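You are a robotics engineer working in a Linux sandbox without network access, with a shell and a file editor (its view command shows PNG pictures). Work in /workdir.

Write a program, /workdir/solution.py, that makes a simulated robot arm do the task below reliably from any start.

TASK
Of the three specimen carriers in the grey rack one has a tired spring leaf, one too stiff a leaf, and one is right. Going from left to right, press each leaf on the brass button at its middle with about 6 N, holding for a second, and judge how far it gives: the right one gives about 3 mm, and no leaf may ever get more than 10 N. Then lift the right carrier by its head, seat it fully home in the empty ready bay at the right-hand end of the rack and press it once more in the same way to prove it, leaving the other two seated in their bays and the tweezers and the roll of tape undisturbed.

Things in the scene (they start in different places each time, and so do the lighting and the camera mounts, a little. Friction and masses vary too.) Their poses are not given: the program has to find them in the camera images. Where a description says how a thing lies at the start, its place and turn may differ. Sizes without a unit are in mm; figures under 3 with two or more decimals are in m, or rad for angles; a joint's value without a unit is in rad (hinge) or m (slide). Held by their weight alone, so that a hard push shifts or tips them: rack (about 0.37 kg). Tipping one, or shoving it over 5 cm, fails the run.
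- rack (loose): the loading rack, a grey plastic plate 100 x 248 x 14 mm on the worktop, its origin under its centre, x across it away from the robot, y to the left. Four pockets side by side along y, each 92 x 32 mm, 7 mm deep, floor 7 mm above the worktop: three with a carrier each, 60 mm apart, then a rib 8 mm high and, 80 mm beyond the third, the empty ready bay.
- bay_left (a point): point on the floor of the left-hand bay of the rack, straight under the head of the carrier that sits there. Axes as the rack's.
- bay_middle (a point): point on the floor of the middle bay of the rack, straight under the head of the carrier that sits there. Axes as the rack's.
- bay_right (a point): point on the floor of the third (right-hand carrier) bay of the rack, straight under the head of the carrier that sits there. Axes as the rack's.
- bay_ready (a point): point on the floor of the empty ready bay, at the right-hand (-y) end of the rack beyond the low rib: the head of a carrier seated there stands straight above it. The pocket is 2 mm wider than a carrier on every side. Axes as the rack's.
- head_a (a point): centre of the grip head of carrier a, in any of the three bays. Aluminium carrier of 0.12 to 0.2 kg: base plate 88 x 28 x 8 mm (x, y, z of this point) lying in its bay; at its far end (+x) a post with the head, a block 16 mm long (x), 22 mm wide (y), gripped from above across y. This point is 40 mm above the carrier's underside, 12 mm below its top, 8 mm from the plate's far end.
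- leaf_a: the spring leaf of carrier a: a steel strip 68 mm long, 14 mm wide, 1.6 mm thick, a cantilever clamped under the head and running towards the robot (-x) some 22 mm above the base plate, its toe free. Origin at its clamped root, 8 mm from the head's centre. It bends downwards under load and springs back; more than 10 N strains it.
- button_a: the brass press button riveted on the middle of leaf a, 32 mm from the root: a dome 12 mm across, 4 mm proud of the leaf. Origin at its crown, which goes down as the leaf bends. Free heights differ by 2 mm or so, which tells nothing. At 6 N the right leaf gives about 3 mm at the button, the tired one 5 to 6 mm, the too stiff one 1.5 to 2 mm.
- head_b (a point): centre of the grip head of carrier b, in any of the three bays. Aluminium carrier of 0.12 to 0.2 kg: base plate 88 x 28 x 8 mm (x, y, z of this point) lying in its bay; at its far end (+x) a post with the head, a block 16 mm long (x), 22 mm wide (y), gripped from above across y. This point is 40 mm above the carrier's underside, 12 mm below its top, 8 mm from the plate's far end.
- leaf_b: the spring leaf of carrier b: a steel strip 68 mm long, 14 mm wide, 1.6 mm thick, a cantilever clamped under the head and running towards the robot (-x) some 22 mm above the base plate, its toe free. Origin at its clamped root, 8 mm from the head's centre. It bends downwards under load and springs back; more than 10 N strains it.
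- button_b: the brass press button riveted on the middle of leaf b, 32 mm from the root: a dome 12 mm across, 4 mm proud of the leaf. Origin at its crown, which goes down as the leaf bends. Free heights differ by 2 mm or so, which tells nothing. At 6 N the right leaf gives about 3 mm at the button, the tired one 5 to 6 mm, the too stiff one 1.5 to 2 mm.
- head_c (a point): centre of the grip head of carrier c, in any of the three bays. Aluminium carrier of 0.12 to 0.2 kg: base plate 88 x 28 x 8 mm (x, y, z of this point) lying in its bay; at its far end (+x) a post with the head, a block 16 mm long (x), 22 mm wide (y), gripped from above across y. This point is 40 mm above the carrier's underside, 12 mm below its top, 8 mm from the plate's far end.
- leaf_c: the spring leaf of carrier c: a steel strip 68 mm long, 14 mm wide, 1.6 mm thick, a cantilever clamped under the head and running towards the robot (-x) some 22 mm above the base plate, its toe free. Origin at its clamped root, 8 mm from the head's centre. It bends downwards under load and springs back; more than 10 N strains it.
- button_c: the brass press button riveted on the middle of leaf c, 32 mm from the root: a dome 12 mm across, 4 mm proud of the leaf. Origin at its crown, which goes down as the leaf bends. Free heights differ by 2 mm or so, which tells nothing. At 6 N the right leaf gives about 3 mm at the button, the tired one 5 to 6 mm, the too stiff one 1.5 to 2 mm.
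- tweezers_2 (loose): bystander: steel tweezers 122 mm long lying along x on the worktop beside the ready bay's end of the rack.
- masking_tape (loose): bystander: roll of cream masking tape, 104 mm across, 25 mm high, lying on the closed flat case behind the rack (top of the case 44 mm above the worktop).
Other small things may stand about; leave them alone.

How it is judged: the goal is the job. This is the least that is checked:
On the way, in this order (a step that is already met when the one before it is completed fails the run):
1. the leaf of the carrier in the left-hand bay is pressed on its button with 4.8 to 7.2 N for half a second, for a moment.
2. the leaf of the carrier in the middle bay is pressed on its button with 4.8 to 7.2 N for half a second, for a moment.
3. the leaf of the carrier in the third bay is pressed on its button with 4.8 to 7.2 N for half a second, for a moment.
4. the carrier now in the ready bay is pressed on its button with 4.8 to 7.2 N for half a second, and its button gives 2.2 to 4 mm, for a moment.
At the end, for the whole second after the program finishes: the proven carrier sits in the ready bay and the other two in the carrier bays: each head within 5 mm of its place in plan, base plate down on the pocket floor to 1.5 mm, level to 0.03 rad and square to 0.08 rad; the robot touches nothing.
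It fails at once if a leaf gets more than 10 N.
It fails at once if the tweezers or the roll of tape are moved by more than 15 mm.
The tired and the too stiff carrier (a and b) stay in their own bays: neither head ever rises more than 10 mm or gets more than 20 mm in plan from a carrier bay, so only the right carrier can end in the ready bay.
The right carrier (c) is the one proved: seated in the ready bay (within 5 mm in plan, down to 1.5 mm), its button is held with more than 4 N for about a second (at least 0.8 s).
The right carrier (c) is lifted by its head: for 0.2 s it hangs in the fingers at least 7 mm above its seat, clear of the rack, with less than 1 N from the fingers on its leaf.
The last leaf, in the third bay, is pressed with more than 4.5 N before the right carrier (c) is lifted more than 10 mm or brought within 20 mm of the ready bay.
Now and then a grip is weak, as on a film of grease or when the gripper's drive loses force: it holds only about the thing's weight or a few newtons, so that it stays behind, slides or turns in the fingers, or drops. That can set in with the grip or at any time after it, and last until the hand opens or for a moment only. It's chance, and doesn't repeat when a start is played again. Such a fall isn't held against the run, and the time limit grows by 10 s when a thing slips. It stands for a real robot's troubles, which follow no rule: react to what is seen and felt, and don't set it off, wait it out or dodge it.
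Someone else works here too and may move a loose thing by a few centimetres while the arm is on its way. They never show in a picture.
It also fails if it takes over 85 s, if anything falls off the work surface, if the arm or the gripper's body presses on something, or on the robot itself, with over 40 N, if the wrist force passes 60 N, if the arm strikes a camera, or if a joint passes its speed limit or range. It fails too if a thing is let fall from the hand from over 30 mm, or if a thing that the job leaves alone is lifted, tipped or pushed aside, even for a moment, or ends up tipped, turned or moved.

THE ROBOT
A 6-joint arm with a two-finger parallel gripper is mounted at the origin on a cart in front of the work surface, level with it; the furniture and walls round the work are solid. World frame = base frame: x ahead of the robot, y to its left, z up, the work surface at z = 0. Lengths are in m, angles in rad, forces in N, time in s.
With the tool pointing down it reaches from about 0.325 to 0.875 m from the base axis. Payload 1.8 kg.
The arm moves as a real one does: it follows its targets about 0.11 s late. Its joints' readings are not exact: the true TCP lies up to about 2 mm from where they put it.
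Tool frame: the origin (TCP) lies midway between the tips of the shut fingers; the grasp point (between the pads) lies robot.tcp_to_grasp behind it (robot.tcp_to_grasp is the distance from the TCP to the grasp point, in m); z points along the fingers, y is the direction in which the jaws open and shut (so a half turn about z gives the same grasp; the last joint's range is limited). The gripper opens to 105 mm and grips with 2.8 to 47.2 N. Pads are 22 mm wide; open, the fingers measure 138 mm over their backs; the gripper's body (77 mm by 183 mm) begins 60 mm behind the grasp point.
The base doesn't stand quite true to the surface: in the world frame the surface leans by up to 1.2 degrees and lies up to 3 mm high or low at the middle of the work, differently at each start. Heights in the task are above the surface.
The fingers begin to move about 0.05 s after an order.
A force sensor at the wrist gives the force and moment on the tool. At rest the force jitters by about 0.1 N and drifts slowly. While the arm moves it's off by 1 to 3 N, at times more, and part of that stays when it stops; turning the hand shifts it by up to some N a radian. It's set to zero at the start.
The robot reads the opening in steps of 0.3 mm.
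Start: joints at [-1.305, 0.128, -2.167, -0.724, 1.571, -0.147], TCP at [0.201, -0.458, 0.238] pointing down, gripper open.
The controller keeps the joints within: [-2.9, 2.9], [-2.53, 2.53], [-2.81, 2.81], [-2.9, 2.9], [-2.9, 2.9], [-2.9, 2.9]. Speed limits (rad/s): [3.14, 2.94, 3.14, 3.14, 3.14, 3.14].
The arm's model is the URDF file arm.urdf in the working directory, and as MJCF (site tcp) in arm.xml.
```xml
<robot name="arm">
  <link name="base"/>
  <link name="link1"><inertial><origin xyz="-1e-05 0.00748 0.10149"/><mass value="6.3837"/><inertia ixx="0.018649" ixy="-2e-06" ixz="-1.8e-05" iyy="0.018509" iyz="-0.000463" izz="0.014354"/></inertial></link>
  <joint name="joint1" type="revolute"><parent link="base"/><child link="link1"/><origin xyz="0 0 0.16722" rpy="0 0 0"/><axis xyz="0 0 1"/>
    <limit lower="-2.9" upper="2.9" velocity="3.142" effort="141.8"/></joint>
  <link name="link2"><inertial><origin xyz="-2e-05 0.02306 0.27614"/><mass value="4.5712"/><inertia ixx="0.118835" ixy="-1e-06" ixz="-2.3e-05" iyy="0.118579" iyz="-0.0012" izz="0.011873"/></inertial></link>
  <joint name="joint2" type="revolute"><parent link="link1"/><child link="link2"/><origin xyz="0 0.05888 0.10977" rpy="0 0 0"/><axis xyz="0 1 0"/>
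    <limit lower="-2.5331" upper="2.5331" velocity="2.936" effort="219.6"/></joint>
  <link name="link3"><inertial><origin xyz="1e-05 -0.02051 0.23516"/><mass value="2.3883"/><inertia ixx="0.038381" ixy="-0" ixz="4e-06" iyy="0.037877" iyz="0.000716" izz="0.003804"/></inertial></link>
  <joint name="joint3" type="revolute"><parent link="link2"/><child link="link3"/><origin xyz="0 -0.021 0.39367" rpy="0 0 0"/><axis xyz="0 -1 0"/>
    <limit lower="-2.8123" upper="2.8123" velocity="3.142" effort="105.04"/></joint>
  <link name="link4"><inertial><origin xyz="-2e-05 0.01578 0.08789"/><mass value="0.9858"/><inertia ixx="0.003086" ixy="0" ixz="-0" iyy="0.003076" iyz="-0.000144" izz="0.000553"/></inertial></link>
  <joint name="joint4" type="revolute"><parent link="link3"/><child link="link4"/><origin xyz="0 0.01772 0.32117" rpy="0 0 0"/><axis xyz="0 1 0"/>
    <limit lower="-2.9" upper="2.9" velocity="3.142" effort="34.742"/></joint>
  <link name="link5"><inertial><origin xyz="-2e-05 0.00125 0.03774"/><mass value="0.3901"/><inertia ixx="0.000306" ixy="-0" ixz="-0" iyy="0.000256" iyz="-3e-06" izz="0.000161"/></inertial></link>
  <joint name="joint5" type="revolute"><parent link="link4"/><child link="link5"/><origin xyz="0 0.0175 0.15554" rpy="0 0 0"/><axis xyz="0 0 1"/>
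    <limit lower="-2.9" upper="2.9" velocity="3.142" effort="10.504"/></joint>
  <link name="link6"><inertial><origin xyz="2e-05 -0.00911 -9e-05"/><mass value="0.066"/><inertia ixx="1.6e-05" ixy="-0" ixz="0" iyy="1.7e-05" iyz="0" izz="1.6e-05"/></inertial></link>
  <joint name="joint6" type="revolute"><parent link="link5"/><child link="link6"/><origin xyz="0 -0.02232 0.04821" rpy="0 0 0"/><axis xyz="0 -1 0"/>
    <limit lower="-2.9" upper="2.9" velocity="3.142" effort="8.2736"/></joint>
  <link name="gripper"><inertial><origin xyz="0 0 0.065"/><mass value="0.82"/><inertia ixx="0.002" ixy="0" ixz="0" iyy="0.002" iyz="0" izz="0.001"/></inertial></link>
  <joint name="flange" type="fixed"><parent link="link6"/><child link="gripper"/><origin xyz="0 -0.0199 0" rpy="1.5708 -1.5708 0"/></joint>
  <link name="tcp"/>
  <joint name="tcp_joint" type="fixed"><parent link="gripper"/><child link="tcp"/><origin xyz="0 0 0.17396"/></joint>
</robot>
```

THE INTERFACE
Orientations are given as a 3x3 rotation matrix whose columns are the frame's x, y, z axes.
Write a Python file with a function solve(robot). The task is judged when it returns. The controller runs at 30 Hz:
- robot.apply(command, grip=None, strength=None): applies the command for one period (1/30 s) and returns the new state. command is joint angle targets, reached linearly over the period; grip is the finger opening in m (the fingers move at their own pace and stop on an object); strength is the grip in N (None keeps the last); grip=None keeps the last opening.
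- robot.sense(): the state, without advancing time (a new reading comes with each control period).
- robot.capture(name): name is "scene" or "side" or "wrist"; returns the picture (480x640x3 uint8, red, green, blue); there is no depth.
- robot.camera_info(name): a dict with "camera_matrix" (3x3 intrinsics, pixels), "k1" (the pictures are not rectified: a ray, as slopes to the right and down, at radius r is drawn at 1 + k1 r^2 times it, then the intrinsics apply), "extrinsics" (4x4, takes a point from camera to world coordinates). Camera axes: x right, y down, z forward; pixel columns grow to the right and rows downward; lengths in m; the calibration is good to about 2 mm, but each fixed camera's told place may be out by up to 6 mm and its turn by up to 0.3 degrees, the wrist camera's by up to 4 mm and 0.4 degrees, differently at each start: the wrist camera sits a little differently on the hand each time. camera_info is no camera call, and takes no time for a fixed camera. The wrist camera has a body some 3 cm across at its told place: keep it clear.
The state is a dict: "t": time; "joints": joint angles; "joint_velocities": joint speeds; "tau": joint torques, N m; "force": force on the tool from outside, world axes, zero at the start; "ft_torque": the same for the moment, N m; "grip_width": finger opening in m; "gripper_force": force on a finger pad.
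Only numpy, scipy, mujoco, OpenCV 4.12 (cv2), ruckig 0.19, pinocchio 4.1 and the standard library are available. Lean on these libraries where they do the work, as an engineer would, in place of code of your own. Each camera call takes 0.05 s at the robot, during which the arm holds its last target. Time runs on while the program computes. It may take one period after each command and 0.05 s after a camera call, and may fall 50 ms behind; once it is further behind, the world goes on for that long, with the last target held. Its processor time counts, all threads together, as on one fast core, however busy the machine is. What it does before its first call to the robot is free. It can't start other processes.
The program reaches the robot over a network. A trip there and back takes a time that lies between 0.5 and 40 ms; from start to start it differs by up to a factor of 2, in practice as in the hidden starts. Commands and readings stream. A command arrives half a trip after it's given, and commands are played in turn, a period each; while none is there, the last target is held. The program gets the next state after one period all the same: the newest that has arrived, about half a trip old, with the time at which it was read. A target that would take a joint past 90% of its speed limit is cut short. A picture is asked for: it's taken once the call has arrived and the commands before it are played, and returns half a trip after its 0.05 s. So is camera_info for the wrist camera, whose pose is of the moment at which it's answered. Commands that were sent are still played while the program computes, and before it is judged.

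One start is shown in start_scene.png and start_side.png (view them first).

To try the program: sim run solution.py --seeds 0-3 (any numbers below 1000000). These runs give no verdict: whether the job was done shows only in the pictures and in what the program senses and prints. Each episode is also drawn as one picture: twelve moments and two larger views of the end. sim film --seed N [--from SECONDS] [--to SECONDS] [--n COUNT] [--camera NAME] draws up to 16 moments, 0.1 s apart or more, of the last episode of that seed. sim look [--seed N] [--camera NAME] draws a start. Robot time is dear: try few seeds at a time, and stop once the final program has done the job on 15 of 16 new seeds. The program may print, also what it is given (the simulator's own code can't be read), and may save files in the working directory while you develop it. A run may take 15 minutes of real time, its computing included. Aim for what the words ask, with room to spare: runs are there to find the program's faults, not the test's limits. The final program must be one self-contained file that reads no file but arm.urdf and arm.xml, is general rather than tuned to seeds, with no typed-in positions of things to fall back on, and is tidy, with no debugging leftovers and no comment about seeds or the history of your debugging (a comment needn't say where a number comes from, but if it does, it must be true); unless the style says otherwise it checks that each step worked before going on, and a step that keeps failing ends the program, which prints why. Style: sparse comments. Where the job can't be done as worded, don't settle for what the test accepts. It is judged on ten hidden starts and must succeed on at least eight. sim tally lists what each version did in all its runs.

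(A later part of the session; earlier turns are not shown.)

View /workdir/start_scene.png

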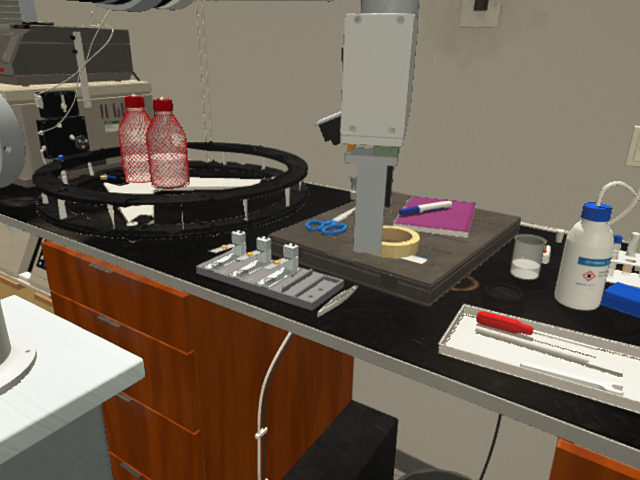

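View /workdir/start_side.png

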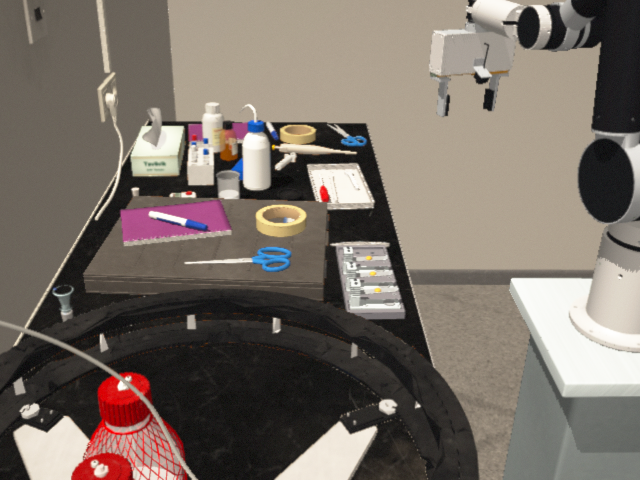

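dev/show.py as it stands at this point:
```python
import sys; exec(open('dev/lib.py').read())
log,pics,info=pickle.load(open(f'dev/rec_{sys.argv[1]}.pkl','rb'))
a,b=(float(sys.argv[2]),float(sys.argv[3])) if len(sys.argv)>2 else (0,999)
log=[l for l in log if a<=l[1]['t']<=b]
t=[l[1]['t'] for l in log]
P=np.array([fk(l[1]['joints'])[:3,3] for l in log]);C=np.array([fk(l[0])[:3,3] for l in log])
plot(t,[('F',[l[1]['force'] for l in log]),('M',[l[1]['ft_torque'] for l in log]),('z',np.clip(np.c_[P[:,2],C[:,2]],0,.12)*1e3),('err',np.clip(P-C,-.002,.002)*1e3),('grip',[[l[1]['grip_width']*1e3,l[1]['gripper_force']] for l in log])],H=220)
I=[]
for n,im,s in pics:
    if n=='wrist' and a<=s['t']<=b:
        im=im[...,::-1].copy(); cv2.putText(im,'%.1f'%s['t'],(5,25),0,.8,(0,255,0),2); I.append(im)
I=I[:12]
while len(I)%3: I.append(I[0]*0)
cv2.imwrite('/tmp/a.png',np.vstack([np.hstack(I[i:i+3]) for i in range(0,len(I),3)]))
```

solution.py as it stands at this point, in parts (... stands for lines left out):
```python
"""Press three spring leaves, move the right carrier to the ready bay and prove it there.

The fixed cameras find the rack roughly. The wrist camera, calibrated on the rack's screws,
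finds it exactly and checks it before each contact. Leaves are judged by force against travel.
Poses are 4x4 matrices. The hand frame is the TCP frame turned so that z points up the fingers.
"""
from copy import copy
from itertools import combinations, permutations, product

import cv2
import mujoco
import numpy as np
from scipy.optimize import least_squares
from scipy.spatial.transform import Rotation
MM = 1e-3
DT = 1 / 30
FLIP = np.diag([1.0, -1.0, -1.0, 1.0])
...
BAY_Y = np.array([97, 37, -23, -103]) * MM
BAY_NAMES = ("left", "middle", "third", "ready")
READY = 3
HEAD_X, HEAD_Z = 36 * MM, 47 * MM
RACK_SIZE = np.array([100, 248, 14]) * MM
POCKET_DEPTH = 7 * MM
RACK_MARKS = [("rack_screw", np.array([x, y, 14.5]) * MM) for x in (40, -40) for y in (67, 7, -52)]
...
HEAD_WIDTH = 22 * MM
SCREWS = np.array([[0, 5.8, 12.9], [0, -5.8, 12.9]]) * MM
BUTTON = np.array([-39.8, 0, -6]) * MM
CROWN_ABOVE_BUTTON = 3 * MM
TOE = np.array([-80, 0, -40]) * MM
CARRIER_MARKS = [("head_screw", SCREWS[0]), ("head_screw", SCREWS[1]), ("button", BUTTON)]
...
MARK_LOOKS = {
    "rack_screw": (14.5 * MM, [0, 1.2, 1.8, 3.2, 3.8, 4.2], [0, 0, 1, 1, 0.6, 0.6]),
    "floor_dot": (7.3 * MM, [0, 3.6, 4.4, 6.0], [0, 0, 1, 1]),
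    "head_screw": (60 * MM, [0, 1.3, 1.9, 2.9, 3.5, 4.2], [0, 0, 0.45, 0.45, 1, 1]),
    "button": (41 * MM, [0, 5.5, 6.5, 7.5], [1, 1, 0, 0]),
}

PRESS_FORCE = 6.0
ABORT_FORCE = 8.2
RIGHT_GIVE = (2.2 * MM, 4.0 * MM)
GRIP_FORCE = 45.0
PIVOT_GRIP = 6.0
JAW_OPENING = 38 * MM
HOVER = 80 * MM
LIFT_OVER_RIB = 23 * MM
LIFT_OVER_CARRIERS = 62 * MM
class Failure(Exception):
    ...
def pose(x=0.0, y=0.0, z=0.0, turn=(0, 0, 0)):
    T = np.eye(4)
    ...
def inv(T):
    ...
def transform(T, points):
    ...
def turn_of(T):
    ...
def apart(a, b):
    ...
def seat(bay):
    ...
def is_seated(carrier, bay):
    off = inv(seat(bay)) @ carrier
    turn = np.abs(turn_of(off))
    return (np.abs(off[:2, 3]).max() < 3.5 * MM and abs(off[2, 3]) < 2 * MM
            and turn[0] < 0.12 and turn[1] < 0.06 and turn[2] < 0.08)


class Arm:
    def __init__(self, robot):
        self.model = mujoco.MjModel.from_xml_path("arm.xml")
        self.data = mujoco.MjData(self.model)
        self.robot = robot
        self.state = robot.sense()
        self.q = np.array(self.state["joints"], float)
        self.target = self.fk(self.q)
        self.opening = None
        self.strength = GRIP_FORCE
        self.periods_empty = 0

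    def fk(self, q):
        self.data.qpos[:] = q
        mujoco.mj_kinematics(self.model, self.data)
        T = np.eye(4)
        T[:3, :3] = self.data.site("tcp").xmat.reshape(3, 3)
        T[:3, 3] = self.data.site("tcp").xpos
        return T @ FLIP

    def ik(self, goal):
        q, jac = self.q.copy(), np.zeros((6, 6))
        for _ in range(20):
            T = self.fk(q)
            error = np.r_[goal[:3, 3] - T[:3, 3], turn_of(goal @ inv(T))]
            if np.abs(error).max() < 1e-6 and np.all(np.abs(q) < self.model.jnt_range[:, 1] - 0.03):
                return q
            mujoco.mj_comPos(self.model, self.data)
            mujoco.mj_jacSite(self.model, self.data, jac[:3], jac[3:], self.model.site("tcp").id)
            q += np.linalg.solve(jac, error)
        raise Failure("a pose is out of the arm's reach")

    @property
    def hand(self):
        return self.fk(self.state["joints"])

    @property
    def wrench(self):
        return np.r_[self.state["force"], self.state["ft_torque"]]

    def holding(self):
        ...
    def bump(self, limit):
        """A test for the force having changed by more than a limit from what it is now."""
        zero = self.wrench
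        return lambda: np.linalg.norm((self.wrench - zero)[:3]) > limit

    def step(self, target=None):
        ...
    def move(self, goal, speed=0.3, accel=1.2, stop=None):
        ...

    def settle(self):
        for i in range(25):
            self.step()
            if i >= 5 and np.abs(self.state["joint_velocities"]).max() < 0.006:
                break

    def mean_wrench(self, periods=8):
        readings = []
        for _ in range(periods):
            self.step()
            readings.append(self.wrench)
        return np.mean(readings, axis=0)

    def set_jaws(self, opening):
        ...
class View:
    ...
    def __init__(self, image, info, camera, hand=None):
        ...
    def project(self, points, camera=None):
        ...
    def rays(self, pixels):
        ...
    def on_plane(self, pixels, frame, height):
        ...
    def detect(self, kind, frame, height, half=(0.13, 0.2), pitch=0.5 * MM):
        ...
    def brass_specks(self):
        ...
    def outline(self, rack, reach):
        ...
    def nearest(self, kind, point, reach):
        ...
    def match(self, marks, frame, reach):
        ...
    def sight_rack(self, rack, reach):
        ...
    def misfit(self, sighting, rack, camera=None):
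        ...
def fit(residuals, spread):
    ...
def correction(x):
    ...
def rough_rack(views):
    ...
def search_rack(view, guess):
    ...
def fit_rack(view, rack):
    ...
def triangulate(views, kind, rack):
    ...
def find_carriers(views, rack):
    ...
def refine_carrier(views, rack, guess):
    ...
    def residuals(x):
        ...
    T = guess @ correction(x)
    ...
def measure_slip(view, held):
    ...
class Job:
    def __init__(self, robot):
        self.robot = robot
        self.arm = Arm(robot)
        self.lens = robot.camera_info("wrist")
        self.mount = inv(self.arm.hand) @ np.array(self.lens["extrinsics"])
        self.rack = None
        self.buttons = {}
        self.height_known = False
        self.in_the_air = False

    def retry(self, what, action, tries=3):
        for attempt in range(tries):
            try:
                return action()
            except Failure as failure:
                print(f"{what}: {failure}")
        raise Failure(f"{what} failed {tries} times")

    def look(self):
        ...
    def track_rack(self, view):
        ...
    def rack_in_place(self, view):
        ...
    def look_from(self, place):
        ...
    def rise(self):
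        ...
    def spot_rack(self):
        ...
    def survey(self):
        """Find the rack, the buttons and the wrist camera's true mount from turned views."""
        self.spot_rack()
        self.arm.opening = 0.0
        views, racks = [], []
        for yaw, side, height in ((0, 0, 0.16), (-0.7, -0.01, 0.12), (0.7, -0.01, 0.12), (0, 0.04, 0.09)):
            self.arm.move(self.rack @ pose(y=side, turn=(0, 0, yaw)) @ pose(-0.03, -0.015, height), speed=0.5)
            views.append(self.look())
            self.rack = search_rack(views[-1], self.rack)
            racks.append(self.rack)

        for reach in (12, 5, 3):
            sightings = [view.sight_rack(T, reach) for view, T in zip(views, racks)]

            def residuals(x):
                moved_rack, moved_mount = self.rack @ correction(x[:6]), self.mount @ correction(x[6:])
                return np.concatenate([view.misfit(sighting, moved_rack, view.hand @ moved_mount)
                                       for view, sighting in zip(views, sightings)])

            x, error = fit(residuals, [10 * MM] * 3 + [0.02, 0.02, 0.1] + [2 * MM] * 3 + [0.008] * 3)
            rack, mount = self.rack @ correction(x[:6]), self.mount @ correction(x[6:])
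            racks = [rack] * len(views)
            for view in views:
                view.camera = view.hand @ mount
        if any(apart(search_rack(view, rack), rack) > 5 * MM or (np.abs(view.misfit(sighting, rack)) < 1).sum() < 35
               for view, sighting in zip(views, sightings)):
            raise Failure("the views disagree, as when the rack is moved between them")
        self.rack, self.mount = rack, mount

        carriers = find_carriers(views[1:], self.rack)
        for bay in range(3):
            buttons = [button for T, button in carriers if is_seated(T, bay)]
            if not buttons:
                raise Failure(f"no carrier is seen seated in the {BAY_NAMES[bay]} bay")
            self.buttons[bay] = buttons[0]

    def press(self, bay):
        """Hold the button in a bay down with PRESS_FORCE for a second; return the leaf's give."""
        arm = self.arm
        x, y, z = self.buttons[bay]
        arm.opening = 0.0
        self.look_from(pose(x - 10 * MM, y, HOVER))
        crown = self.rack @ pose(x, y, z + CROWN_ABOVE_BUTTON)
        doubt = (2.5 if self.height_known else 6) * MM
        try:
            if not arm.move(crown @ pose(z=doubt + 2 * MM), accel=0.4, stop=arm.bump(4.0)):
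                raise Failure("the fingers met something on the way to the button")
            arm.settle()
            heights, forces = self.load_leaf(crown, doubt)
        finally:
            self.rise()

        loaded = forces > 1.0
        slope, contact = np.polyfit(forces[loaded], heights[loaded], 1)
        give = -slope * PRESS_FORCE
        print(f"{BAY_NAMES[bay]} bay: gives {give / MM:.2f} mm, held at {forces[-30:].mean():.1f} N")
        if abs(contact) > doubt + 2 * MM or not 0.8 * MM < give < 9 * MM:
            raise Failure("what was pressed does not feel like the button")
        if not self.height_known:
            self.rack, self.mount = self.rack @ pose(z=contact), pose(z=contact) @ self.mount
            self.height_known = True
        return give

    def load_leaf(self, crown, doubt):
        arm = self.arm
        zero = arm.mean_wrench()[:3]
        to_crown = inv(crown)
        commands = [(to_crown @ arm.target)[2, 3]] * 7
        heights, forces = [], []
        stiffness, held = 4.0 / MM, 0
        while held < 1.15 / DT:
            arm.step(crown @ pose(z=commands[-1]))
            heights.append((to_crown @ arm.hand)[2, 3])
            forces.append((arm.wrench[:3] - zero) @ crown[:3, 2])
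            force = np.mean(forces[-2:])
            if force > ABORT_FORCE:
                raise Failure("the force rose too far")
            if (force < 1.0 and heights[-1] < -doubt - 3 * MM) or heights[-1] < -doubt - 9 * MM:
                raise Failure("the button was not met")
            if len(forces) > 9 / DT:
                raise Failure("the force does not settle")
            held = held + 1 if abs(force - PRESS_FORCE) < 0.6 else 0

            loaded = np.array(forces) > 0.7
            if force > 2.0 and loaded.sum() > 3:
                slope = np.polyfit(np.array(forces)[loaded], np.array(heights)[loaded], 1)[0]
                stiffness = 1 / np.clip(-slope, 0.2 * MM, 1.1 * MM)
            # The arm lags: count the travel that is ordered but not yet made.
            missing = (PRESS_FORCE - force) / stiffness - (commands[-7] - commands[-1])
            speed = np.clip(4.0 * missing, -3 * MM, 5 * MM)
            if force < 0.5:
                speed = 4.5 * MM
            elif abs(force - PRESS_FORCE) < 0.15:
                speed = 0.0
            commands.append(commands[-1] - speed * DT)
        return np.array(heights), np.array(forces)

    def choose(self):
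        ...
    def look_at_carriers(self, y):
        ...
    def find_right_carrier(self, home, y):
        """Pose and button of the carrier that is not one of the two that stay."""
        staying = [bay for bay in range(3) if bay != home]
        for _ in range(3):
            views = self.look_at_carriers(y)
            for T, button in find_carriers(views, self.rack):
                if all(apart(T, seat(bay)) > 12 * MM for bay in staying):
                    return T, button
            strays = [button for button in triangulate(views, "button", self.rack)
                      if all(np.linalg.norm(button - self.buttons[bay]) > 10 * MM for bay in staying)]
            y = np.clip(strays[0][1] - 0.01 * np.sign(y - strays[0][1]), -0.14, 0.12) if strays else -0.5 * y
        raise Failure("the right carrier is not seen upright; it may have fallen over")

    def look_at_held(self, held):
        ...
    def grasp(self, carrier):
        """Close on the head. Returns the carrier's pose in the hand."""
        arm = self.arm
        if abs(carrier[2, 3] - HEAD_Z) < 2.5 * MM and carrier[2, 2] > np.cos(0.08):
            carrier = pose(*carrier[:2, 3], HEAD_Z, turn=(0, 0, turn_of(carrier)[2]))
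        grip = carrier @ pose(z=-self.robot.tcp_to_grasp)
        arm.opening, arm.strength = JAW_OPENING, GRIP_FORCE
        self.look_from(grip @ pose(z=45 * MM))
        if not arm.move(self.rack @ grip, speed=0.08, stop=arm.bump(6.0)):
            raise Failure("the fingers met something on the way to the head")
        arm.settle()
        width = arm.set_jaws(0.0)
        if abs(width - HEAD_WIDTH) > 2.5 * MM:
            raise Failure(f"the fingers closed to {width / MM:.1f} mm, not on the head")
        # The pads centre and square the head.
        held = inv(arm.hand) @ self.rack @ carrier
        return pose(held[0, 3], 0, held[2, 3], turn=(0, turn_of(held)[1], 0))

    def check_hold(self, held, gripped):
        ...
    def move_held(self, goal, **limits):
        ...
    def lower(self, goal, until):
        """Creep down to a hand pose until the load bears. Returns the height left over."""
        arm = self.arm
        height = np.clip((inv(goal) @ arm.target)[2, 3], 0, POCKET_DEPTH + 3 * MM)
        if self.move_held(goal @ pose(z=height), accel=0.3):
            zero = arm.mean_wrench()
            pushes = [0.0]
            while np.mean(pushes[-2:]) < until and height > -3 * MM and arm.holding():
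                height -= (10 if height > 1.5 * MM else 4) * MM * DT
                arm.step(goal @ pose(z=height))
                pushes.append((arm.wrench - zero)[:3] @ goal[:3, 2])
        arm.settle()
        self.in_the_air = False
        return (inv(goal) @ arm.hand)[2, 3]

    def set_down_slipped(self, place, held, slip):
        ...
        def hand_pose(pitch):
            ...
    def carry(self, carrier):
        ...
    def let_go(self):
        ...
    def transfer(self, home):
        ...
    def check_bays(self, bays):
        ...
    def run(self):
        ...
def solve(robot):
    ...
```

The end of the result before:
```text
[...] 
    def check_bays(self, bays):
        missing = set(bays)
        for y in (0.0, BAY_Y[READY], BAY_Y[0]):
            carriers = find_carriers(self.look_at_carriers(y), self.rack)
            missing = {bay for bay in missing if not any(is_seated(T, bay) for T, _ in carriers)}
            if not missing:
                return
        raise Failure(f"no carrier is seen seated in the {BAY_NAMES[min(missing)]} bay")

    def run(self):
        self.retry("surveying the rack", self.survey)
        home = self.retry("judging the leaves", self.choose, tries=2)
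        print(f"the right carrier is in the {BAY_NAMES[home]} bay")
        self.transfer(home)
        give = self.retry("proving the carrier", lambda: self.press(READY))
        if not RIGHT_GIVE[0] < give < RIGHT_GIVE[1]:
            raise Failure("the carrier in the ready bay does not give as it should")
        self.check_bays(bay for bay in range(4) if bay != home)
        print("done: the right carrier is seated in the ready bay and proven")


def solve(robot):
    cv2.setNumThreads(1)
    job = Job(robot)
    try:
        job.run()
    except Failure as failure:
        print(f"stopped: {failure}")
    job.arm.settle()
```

```bash
cd /workdir; cat > dev/edit6.py <<'E'
s=open('solution.py').read()
def rep(a,b,n=1):
    global s
    assert s.count(a)==n,(a,s.count(a))
    s=s.replace(a,b)
rep("calibrated on the rack's screws,\nfinds","calibrated on the rack itself,\nfinds")
rep('RIGHT_GIVE = (2.2 * MM, 4.0 * MM)','RIGHT_GIVE = (2.5 * MM, 4.3 * MM)  # about midway to the stiff and to the tired leaf')
rep('abs(off[2, 3]) < 2 * MM\n            and turn[0] < 0.12 and turn[1] < 0.06','-3.5 * MM < off[2, 3] < 1.8 * MM\n            and turn[0] < 0.12 and turn[1] < 0.05')
rep('abs(carrier[2, 3] - HEAD_Z) < 2.5 * MM and carrier[2, 2] > np.cos(0.08)','any(is_seated(carrier, bay) for bay in range(4))')
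rep('''    def wrench(self):
        return np.r_[self.state["force"], self.state["ft_torque"]]''','''    def force(self):
        return np.array(self.state["force"], float)''')
rep('''        zero = self.wrench
        return lambda: np.linalg.norm((self.wrench - zero)[:3]) > limit''','''        zero = self.force
        return lambda: np.linalg.norm(self.force - zero) > limit''')
rep('''def mean_wrench(self, periods=8):
        readings = []
        for _ in range(periods):''','''def mean_force(self):
        readings = []
        for _ in range(8):''')
rep('readings.append(self.wrench)','readings.append(self.force)')
rep('arm.mean_wrench()[:3]','arm.mean_force()')
rep('arm.mean_wrench()','arm.mean_force()')
rep('(arm.wrench[:3] - zero)','(arm.force - zero)')
rep('(arm.wrench - zero)[:3]','(arm.force - zero)')
rep('x, error = fit(residuals, [10','x, _ = fit(residuals, [10')
rep('for attempt in range(tries)','for _ in range(tries)')
rep('''        self.in_the_air = False
        self.rise()''','''        self.in_the_air, arm.strength = False, GRIP_FORCE
        self.rise()''')
rep('arm.opening, arm.strength = JAW_OPENING, GRIP_FORCE','arm.opening = JAW_OPENING')
rep('''        if not self.height_known:
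''','''        if not self.height_known:
            # The first touch corrects the camera's height on the hand, which turning cannot show.
''')
rep('''    def load_leaf(self, crown, doubt):
''','''    def load_leaf(self, crown, doubt):
        """Creep onto the button and hold the force. Returns the heights and forces on the way."""
''')
rep('''            y = np.clip(strays[0][1] - 0.01 * np.sign(y - strays[0][1]), -0.14, 0.12) if strays else -0.5 * y
''','''            # Look again from just past a stray button, or from the rack's other half.
            y = np.clip(strays[0][1] - 0.01 * np.sign(y - strays[0][1]), -0.14, 0.12) if strays else -0.5 * y
''')
assert 'wrench' not in s
open('solution.py','w').write(s)
E
python3 dev/edit6.py; sed -i 's/arm.wrench/arm.force/' dev/tail.py; sed -n 318,560p solution.py; sim run solution.py --seeds 100-107
```

```text
    result = least_squares(lambda x: np.r_[residuals(x * spread), 0.3 * x], np.zeros(len(spread)),
                           loss="soft_l1", f_scale=0.5, max_nfev=30, ftol=1e-4)
    return result.x * spread, residuals(result.x * spread)


def correction(x):
    return pose(*x[:3], turn=x[3:6])


def rough_rack(views):
    """Rack pose from the row of three brass buttons in the fixed cameras' pictures."""
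    spots = []
    for view in views:
        points = view.on_plane(view.brass_specks(), np.eye(4), HEAD_Z + BUTTON[2])
        radius = np.linalg.norm(points[:, :2], axis=1)
        spots.append(points[(points[:, 0] > 0) & (radius > 0.3) & (radius < 0.9), :2])

    best, best_score = None, 0
    for points in spots:
        for a, b in permutations(points, 2):
            step = a - b
            if abs(np.linalg.norm(step) - 0.06) > 0.012 or step[1] < 0.045:
                continue
            for middle in (a, b):
                row = middle + np.outer([1, 0, -1], step)
                score = 0
                for seen in filter(len, spots):
                    gaps = np.linalg.norm(row[:, None] - seen, axis=2).min(1)
                    reach = 0.018 if seen is points else 0.055
                    score += np.clip(1 - (gaps / reach) ** 2, 0, 1).sum()
                if score > best_score:
                    best, best_score = (middle, np.arctan2(-step[0], step[1])), score
    if best_score < 2.4:
        raise Failure("the fixed cameras show no row of three buttons")
    return pose(*best[0], turn=(0, 0, best[1])) @ pose(-HEAD_X - BUTTON[0], -BAY_Y[1])


def search_rack(view, guess):
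    """Slide and turn the guess in its plane so that it best explains a wrist picture."""
    model = RACK_MARKS + [(kind, transform(seat(bay), p)) for bay in range(4) for kind, p in CARRIER_MARKS]
    model = [(kind, complex(*p[:2])) for kind, p in model]
    seen = {kind: view.on_plane(pixels, guess, MARK_LOOKS[kind][0]) @ [1, 1j, 0]
            for kind, pixels in view.marks.items()}
    spins, shifts = [1.0], [0.0]
    for (kind_a, a), (kind_b, b) in combinations(model, 2):
        if 0.035 < abs(b - a) < 0.13 and "floor_dot" not in (kind_a, kind_b):
            ratio = (seen[kind_b] - seen[kind_a][:, None]) / (b - a)
            i, j = np.nonzero((np.abs(np.abs(ratio) - 1) < 0.06) & (np.abs(np.angle(ratio)) < 0.5))
            spin = ratio[i, j] / np.abs(ratio[i, j])
            spins.extend(spin)
            shifts.extend((seen[kind_a][i] + seen[kind_b][j] - spin * (a + b)) / 2)
    spins, shifts = np.array(spins), np.array(shifts)
    scores = -10 * np.abs(shifts)
    for kind, point in model:
        gaps = np.abs((shifts + spins * point)[:, None] - seen[kind]).min(1, initial=1)
        scores += np.clip(1 - (gaps / (6 * MM)) ** 2, 0, 1)

    # The bays look alike, so the outline decides between the best few placings.
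    placings = []
    while len(placings) < 3 and scores.max() > 3:
        best = scores.argmax()
        rack = guess @ pose(shifts[best].real, shifts[best].imag, turn=(0, 0, np.angle(spins[best])))
        placings.append((scores[best] + 0.15 * len(view.outline(rack, 8)[0]), rack))
        scores[np.abs(shifts - shifts[best]) < 15 * MM] = 0
    if not placings:
        raise Failure("the wrist camera does not find the rack")
    return max(placings, key=lambda placing: placing[0])[1]


def fit_rack(view, rack):
    """Refine the rack's place and heading on its outline and marks in one picture."""
    for reach in (9, 3):
        sighting = view.sight_rack(rack, reach)
        x, error = fit(lambda x: view.misfit(sighting, rack @ pose(*x[:2], turn=(0, 0, x[2]))),
                       [5 * MM, 5 * MM, 0.05])
        rack = rack @ pose(*x[:2], turn=(0, 0, x[2]))
    if (np.abs(error) < 1).sum() < max(15, 0.6 * len(error)):
        raise Failure("the rack's outline does not fit the picture")
    return rack


def triangulate(views, kind, rack):
    """Points in the rack frame at which marks of one kind agree between pictures."""
    points = []
    for first, second in combinations(views, 2):
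        a, b = first.camera[:3, 3], second.camera[:3, 3]
        if np.linalg.norm(a - b) < 0.03:
            continue
        second_rays = second.rays(second.marks[kind])
        for u in first.rays(first.marks[kind]):
            for v in second_rays:
                s, t = np.linalg.lstsq(np.c_[u, -v], b - a, rcond=None)[0]
                point = transform(inv(rack), (a + s * u + b + t * v) / 2)
                if np.linalg.norm(a + s * u - b - t * v) < 1.5 * MM and 0 < point[2] < 0.12:
                    points.append(point)
    return points


def find_carriers(views, rack):
    """(pose in the rack, button in the rack) of each carrier whose screws and button are seen."""
    model = np.vstack([SCREWS, BUTTON])
    screws = triangulate(views, "head_screw", rack)
    pairs = [(a, b) for a, b in combinations(screws, 2) if abs(np.linalg.norm(a - b) - 2 * SCREWS[0, 1]) < 2 * MM]
    candidates = []
    for button in triangulate(views, "button", rack):
        for a, b in pairs:
            if abs(np.linalg.norm((a + b) / 2 - button) - np.linalg.norm(SCREWS.mean(0) - BUTTON)) > 3 * MM:
                continue
            points = np.array([a, b, button] if np.cross(b - button, a - button)[2] > 0 else [b, a, button])
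            turn, misfit = Rotation.align_vectors(points - points.mean(0), model - model.mean(0))
            T = pose(*(points.mean(0) - turn.apply(model.mean(0))), turn=turn.as_rotvec())
            if misfit < 2.5 * MM and T[2, 2] > 0.7:
                candidates.append((misfit + 5 * MM * (1 - T[2, 2]), T))

    carriers = []
    for _, T in sorted(candidates, key=lambda c: c[0]):
        if all(apart(T, other) > 18 * MM for other, _ in carriers):
            carriers.append(refine_carrier(views, rack, T))
    return carriers


def refine_carrier(views, rack, guess):
    seen = [view.match(CARRIER_MARKS, rack @ guess, 6) for view in views]

    def residuals(x):
        T = rack @ guess @ correction(x)
        return np.concatenate([(view.project(transform(T, p + np.outer(p[:, 0] < 0, [0, 0, x[6]]))) - u).ravel()
                               for view, (p, u) in zip(views, seen)])

    x, _ = fit(residuals, [5 * MM] * 3 + [0.1] * 3 + [1 * MM])
    T = guess @ correction(x)
    return T, transform(T, BUTTON + [0, 0, x[6]])


def measure_slip(view, held):
    """How a carrier has slid and pitched between the pads, relative to its pose as gripped."""
    frame = view.hand @ held
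    best, best_score = None, 0
    for pitch, slide in product(np.arange(0.1, -1.0, -0.05), np.arange(0, 0.02, 0.002)):
        slip = pose(z=-slide, turn=(0, pitch, 0))
        points, pixels = view.match(CARRIER_MARKS, frame @ slip, 6)
        gaps = np.linalg.norm(view.project(transform(frame @ slip, points)) - pixels, axis=1)
        score = (1 - gaps / 12).sum() - 0.2 * abs(pitch) - 10 * slide
        if score > best_score and len(points) > 1:
            best, best_score = (slip, points, pixels), score
    if best is None:
        raise Failure("the carrier is not seen between the fingers")
    slip, points, pixels = best
    x, _ = fit(lambda x: (view.project(transform(frame @ slip @ correction(x), points)) - pixels).ravel(),
               [0.5 * MM, 0.5 * MM, 2 * MM, 0.003, 0.1, 0.01])
    return slip @ correction(x)


class Job:
    def __init__(self, robot):
        self.robot = robot
        self.arm = Arm(robot)
        self.lens = robot.camera_info("wrist")
        self.mount = inv(self.arm.hand) @ np.array(self.lens["extrinsics"])
        self.rack = None
        self.buttons = {}
        self.height_known = False
        self.in_the_air = False

    def retry(self, what, action, tries=3):
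        for _ in range(tries):
            try:
                return action()
            except Failure as failure:
                print(f"{what}: {failure}")
        raise Failure(f"{what} failed {tries} times")

    def look(self):
        self.arm.settle()
        image = self.robot.capture("wrist")
        self.arm.state = self.robot.sense()
        hand = self.arm.hand
        view = View(image, self.lens, hand @ self.mount, hand)
        view.marks = {kind: view.detect(kind, self.rack, looks[0]) for kind, looks in MARK_LOOKS.items()}
        return view

    def track_rack(self, view):
        """Update the rack's place from one picture. Returns whether it has been moved."""
        before = self.rack
        found = search_rack(view, before)
        self.rack = fit_rack(view, before if apart(found, before) < 3 * MM else found)
        moved = apart(self.rack, before) > 2 * MM or abs(turn_of(inv(before) @ self.rack)[2]) > 0.02
        if moved:
            print(f"the rack has moved by {apart(self.rack, before) / MM:.0f} mm")
        return moved

    def rack_in_place(self, view):
        error = view.misfit(view.sight_rack(self.rack, 6), self.rack)
        return (np.abs(error) < 2).sum() >= 15 and apart(search_rack(view, self.rack), self.rack) < 8 * MM

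    def look_from(self, place):
        """Look from a pose in the rack frame, following the rack if it has been moved."""
        for _ in range(3):
            self.arm.move(self.rack @ place)
            view = self.look()
            if not self.track_rack(view):
                return view
        raise Failure("the rack keeps moving")

    def rise(self):
        below = HOVER - (inv(self.rack) @ self.arm.target)[2, 3]
        if below > 0:
            self.arm.move(pose(*(self.rack[:3, 2] * below)) @ self.arm.target, accel=0.8)

    def spot_rack(self):
        views = []
        for name in ("scene", "side"):
            info = self.robot.camera_info(name)
            views.append(View(self.robot.capture(name), info, np.array(info["extrinsics"])))
        try:
            self.rack = rough_rack(views)
        except Failure:
            if self.rack is None:
                raise

    def survey(self):
        """Find the rack, the buttons and the wrist camera's true mount from turned views."""
        self.spot_rack()
        self.arm.opening = 0.0
        views, racks = [], []
        for yaw, side, height in ((0, 0, 0.16), (-0.7, -0.01, 0.12), (0.7, -0.01, 0.12), (0, 0.04, 0.09)):
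            self.arm.move(self.rack @ pose(y=side, turn=(0, 0, yaw)) @ pose(-0.03, -0.015, height), speed=0.5)
            views.append(self.look())
            self.rack = search_rack(views[-1], self.rack)
            racks.append(self.rack)

        for reach in (12, 5, 3):
            sightings = [view.sight_rack(T, reach) for view, T in zip(views, racks)]

            def residuals(x):
                moved_rack, moved_mount = self.rack @ correction(x[:6]), self.mount @ correction(x[6:])
                return np.concatenate([view.misfit(sighting, moved_rack, view.hand @ moved_mount)
                                       for view, sighting in zip(views, sightings)])

            x, _ = fit(residuals, [10 * MM] * 3 + [0.02, 0.02, 0.1] + [2 * MM] * 3 + [0.008] * 3)
            rack, mount = self.rack @ correction(x[:6]), self.mount @ correction(x[6:])
            racks = [rack] * len(views)
            for view in views:
seed 100: ran (50.99 s, 1.32 s of it while the program computed)
  peaks (forces smoothed over 0.04 s; joint_speed as a share of its limit): {'wrist_N': 7.11, 'joint_speed': 0.64}
  printed:
    left bay: gives 1.99 mm, held at 5.9 N
    middle bay: gives 5.61 mm, held at 5.8 N
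    third bay: gives 3.25 mm, held at 5.9 N
    the right carrier is in the third bay
    ready bay: gives 3.15 mm, held at 5.9 N
    done: the right carrier is seated in the ready bay and proven
seed 101: ran (52.3 s, 1.26 s of it while the program computed)
  peaks (forces smoothed over 0.04 s; joint_speed as a share of its limit): {'wrist_N': 6.52, 'joint_speed': 0.63}
  printed:
    left bay: gives 3.39 mm, held at 5.9 N
    middle bay: gives 2.04 mm, held at 5.8 N
    third bay: gives 5.66 mm, held at 5.8 N
    the right carrier is in the left bay
    ready bay: gives 3.19 mm, held at 5.8 N
    done: the right carrier is seated in the ready bay and proven
seed 102: ran (52.3 s, 1.37 s of it while the program computed)
  peaks (forces smoothed over 0.04 s; joint_speed as a share of its limit): {'wrist_N': 6.35, 'joint_speed': 0.65}
  printed:
    left bay: gives 3.39 mm, held at 5.9 N
    middle bay: gives 5.70 mm, held at 5.8 N
    third bay: gives 1.99 mm, held at 5.9 N
    the right carrier is in the left bay
    ready bay: gives 3.18 mm, held at 5.9 N
    done: the right carrier is seated in the ready bay and proven
seed 103: ran (50.53 s, 1.24 s of it while the program computed)
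  peaks (forces smoothed over 0.04 s; joint_speed as a share of its limit): {'wrist_N': 6.1, 'joint_speed': 0.63}
  printed:
    left bay: gives 5.80 mm, held at 5.9 N
    middle bay: gives 2.03 mm, held at 5.8 N
    third bay: gives 3.44 mm, held at 5.7 N
    the right carrier is in the third bay
    ready bay: gives 3.39 mm, held at 5.9 N
    done: the right carrier is seated in the ready bay and proven
seed 104: ran (53.44 s, 1.39 s of it while the program computed)
  peaks (forces smoothed over 0.04 s; joint_speed as a share of its limit): {'wrist_N': 7.47, 'joint_speed': 0.64}
  printed:
    left bay: gives 3.26 mm, held at 5.8 N
    middle bay: gives 5.40 mm, held at 5.9 N
    third bay: gives 1.96 mm, held at 5.8 N
    the right carrier is in the left bay
    ready bay: gives 3.29 mm, held at 5.9 N
    done: the right carrier is seated in the ready bay and proven
seed 105: ran (52.69 s, 1.24 s of it while the program computed)
  peaks (forces smoothed over 0.04 s; joint_speed as a share of its limit): {'wrist_N': 7.16, 'joint_speed': 0.65}
  printed:
    left bay: gives 2.02 mm, held at 5.8 N
    middle bay: gives 3.39 mm, held at 5.9 N
    third bay: gives 5.93 mm, held at 5.8 N
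    the right carrier is in the middle bay
    ready bay: gives 3.33 mm, held at 5.8 N
    done: the right carrier is seated in the ready bay and proven
seed 106: ran (50.93 s, 0.82 s of it while the program computed)
  peaks (forces smoothed over 0.04 s; joint_speed as a share of its limit): {'wrist_N': 6.29, 'joint_speed': 0.63}
  printed:
    left bay: gives 3.36 mm, held at 5.9 N
    middle bay: gives 5.57 mm, held at 5.9 N
    third bay: gives 2.00 mm, held at 5.8 N
    the right carrier is in the left bay
    ready bay: gives 3.28 mm, held at 5.8 N
    done: the right carrier is seated in the ready bay and proven
seed 107: ran (48.68 s, 1.27 s of it while the program computed)
  peaks (forces smoothed over 0.04 s; joint_speed as a share of its limit): {'wrist_N': 6.58, 'joint_speed': 0.63}
  printed:
    left bay: gives 5.60 mm, held at 5.8 N
    middle bay: gives 2.08 mm, held at 5.9 N
    third bay: gives 3.32 mm, held at 5.9 N
    the right carrier is in the third bay
    ready bay: gives 3.15 mm, held at 5.9 N
    done: the right carrier is seated in the ready bay and proven
seed 100 drawn, picture: /workdir/pics/film_55_100.png
seed 101 drawn, picture: /workdir/pics/film_55_101.png
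seed 102 drawn, picture: /workdir/pics/film_55_102.png
seed 103 drawn, picture: /workdir/pics/film_55_103.png
seed 104 drawn, picture: /workdir/pics/film_55_104.png
seed 105 drawn, picture: /workdir/pics/film_55_105.png
seed 106 drawn, picture: /workdir/pics/film_55_106.png
seed 107 drawn, picture: /workdir/pics/film_55_107.png
8 run
```

```bash
cd /workdir; sim run solution.py --seeds 108-115 | grep -v -e printed -e drawn
python3 - <<'E'
import cv2,glob,numpy as np
I=[]
for s in range(100,116):
    im=cv2.imread(sorted(glob.glob(f'pics/film_*_{s}.png'))[-1]); c=cv2.resize(im[675:,:600],(480,360)); c=cv2.convertScaleAbs(c,alpha=1.4); cv2.putText(c,str(s),(400,25),0,.8,(0,255,0),2); I.append(c)
cv2.imwrite('/tmp/a.png',np.vstack([np.hstack(I[i:i+4]) for i in range(0,16,4)]))
E
```

View /tmp/a.png

```text
seed 108: ran (49.33 s, 1.38 s of it while the program computed)
  peaks (forces smoothed over 0.04 s; joint_speed as a share of its limit): {'wrist_N': 6.1, 'joint_speed': 0.63}
    left bay: gives 5.61 mm, held at 5.9 N
    middle bay: gives 2.13 mm, held at 5.8 N
    third bay: gives 3.36 mm, held at 5.9 N
    the right carrier is in the third bay
    ready bay: gives 3.15 mm, held at 5.8 N
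    done: the right carrier is seated in the ready bay and proven
seed 109: ran (60.18 s, 1.68 s of it while the program computed)
  peaks (forces smoothed over 0.04 s; joint_speed as a share of its limit): {'wrist_N': 6.09, 'joint_speed': 0.64}
    left bay: gives 5.77 mm, held at 5.9 N
    middle bay: gives 2.06 mm, held at 5.9 N
    third bay: gives 3.41 mm, held at 5.8 N
    the right carrier is in the third bay
    the carrier has turned by -0.00 rad and slid by 11.4 mm
    moving the carrier: the grip did not hold
    the carrier is not yet seated in the ready bay
    ready bay: gives 3.20 mm, held at 5.9 N
    done: the right carrier is seated in the ready bay and proven
seed 110: ran (53.68 s, 1.29 s of it while the program computed)
  peaks (forces smoothed over 0.04 s; joint_speed as a share of its limit): {'wrist_N': 6.36, 'joint_speed': 0.64}
    left bay: gives 3.38 mm, held at 5.9 N
    middle bay: gives 5.54 mm, held at 5.9 N
    third bay: gives 2.15 mm, held at 5.9 N
    the right carrier is in the left bay
    ready bay: gives 3.28 mm, held at 5.8 N
    done: the right carrier is seated in the ready bay and proven
seed 111: ran (51.48 s, 1.22 s of it while the program computed)
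  peaks (forces smoothed over 0.04 s; joint_speed as a share of its limit): {'wrist_N': 6.25, 'joint_speed': 0.63}
    left bay: gives 3.37 mm, held at 5.8 N
    middle bay: gives 2.00 mm, held at 5.9 N
    third bay: gives 5.94 mm, held at 5.9 N
    the right carrier is in the left bay
    ready bay: gives 3.53 mm, held at 5.9 N
    done: the right carrier is seated in the ready bay and proven
seed 112: ran (53.3 s, 1.29 s of it while the program computed)
  peaks (forces smoothed over 0.04 s; joint_speed as a share of its limit): {'wrist_N': 6.67, 'joint_speed': 0.64}
    left bay: gives 3.24 mm, held at 5.9 N
    middle bay: gives 5.78 mm, held at 5.9 N
    third bay: gives 2.01 mm, held at 5.9 N
    the right carrier is in the left bay
    ready bay: gives 3.19 mm, held at 5.9 N
    done: the right carrier is seated in the ready bay and proven
seed 113: ran (49.28 s, 1.22 s of it while the program computed)
  peaks (forces smoothed over 0.04 s; joint_speed as a share of its limit): {'wrist_N': 6.27, 'joint_speed': 0.63}
    left bay: gives 1.98 mm, held at 5.8 N
    middle bay: gives 3.36 mm, held at 5.8 N
    third bay: gives 5.60 mm, held at 5.9 N
    the right carrier is in the middle bay
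    ready bay: gives 3.36 mm, held at 5.8 N
    done: the right carrier is seated in the ready bay and proven
seed 114: ran (48.73 s, 1.3 s of it while the program computed)
  peaks (forces smoothed over 0.04 s; joint_speed as a share of its limit): {'wrist_N': 6.44, 'joint_speed': 0.63}
    left bay: gives 1.89 mm, held at 5.9 N
    middle bay: gives 5.59 mm, held at 5.9 N
    third bay: gives 3.33 mm, held at 5.9 N
    the right carrier is in the third bay
    ready bay: gives 3.33 mm, held at 5.9 N
    done: the right carrier is seated in the ready bay and proven
seed 115: ran (51.72 s, 1.46 s of it while the program computed)
  peaks (forces smoothed over 0.04 s; joint_speed as a share of its limit): {'wrist_N': 6.18, 'joint_speed': 0.64}
    left bay: gives 3.30 mm, held at 5.9 N
    middle bay: gives 2.05 mm, held at 5.9 N
    third bay: gives 5.78 mm, held at 5.9 N
    the right carrier is in the left bay
    ready bay: gives 3.22 mm, held at 5.8 N
    done: the right carrier is seated in the ready bay and proven
8 run
```

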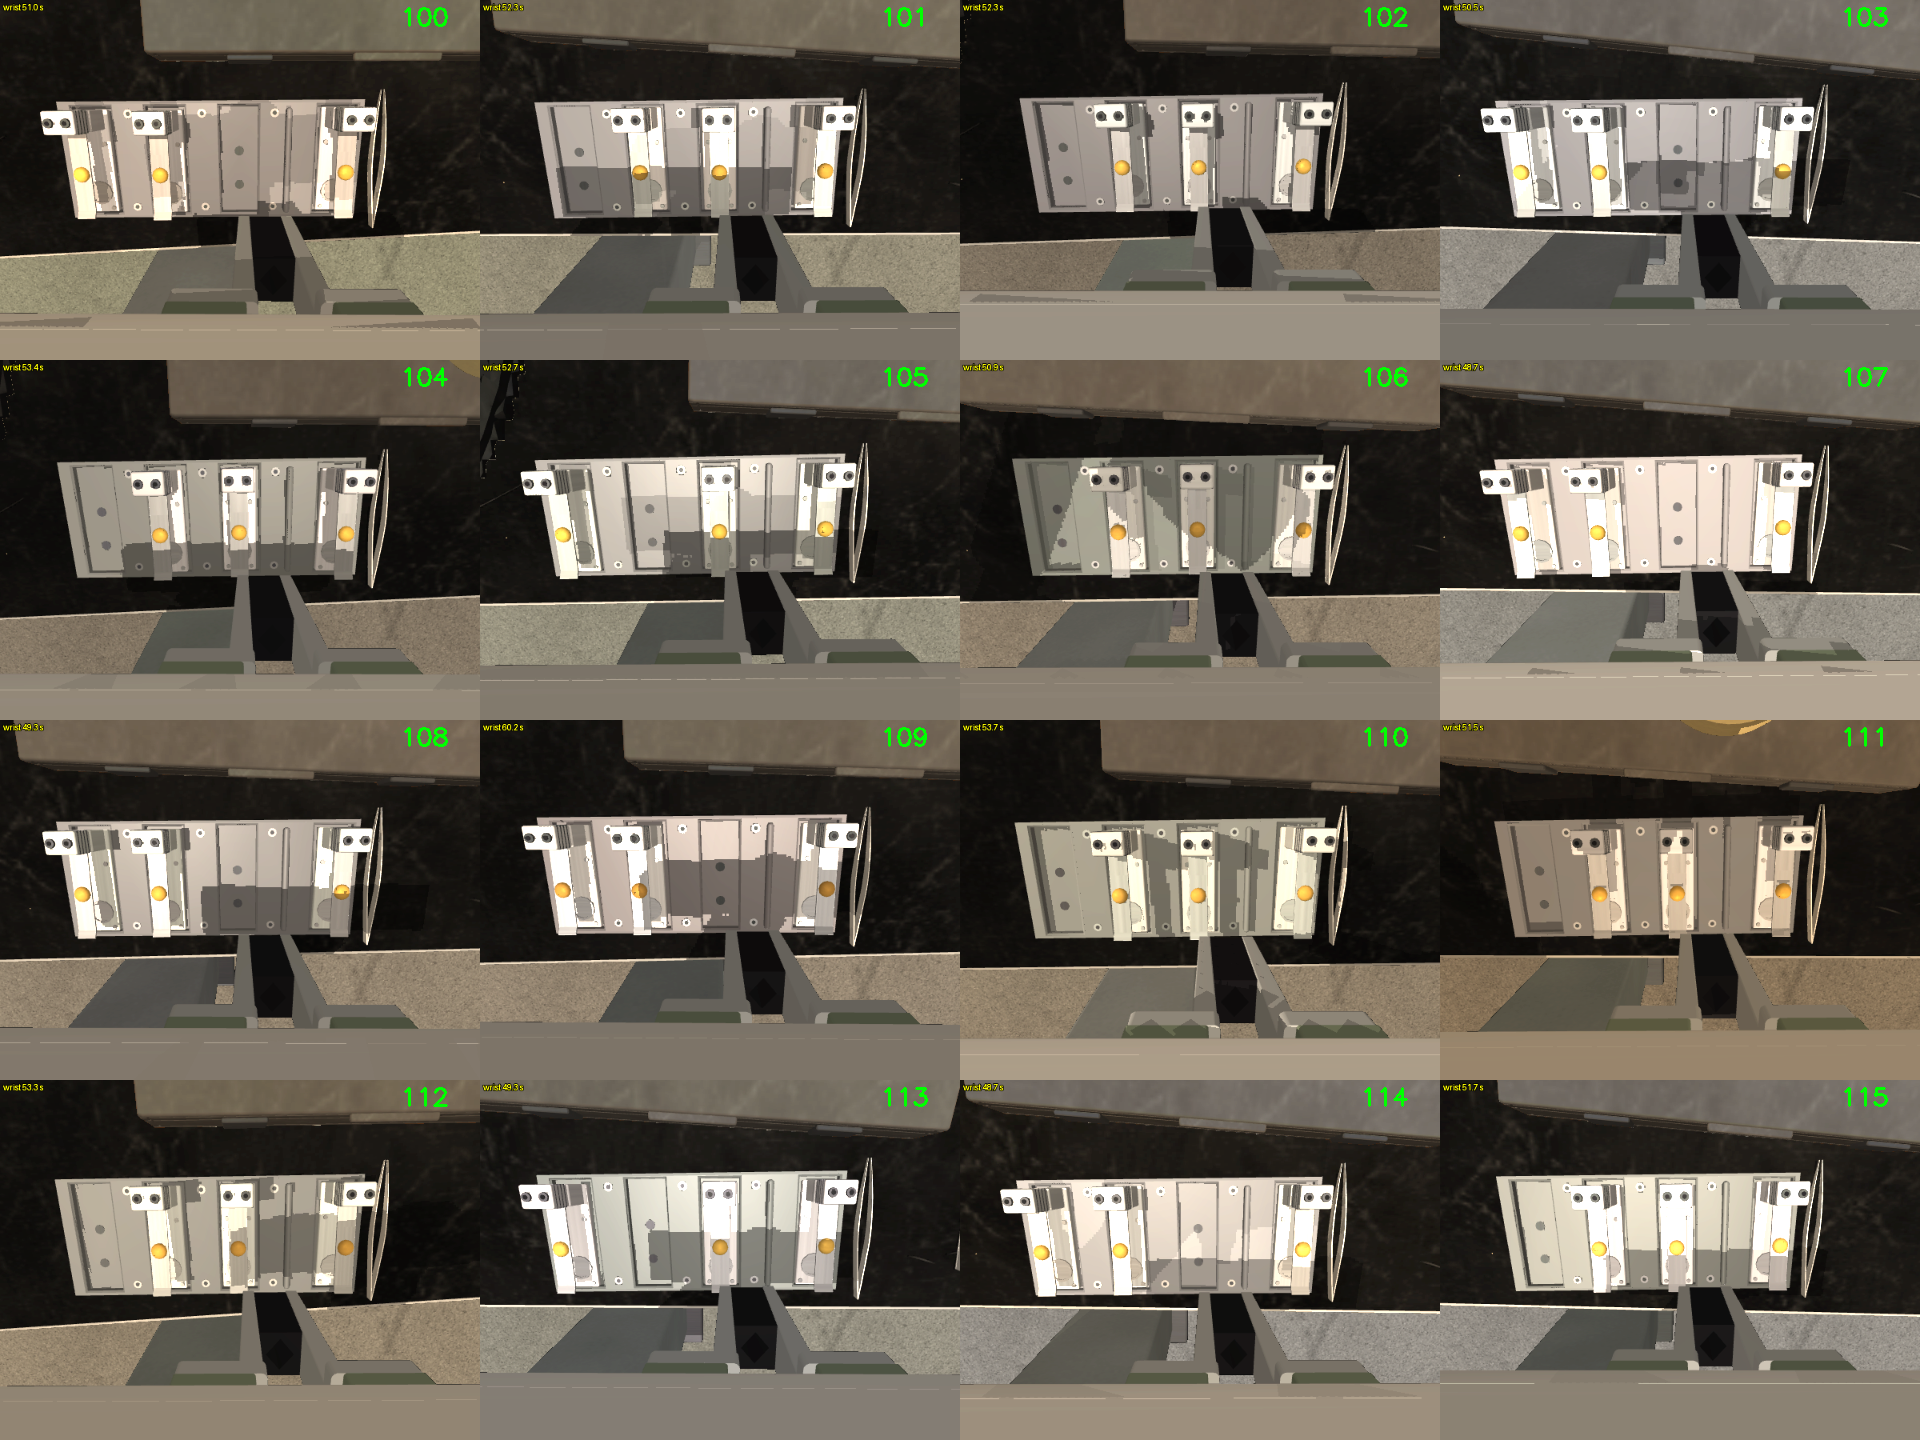

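```bash
cd /workdir; sim tally solution.py | tail -8; grep -n -i -E 'seed|debug|pickle|open\(' solution.py; wc -l solution.py
```

```text
version 4, dev/rec.py: 4 runs, on seeds 2-5; peak wrist force 14 N, highest fall 0 mm, largest shift of a thing to be left alone 0 mm
version 5, dev/rec.py: 6 runs, on seeds 2-3,6-9; peak wrist force 12 N, highest fall 0 mm, largest shift of a thing to be left alone 0 mm
version 6, dev/rec.py: 6 runs, on seeds 1-6; peak wrist force 6 N, highest fall 0 mm, largest shift of a thing to be left alone 0 mm
version 7, dev/rec.py: 6 runs, on seeds 2-7; peak wrist force 59 N, highest fall 40 mm, largest shift of a thing to be left alone 20 mm
version 8, dev/rec.py: 3 runs, on seeds 1-3; peak wrist force 6 N, highest fall 35 mm, largest shift of a thing to be left alone 0 mm
version 9, dev/rec.py: 3 runs, on seeds 5-7; peak wrist force 11 N, highest fall 14 mm, largest shift of a thing to be left alone 0 mm
version 10, dev/p2.py: 16 runs, on seeds 10-25; peak wrist force 0 N, highest fall 0 mm, largest shift of a thing to be left alone 0 mm
version 11, solution.py as it stands: 16 runs, on seeds 100-115; peak wrist force 8 N, highest fall 0 mm, largest shift of a thing to be left alone 0 mm
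849 solution.py
```

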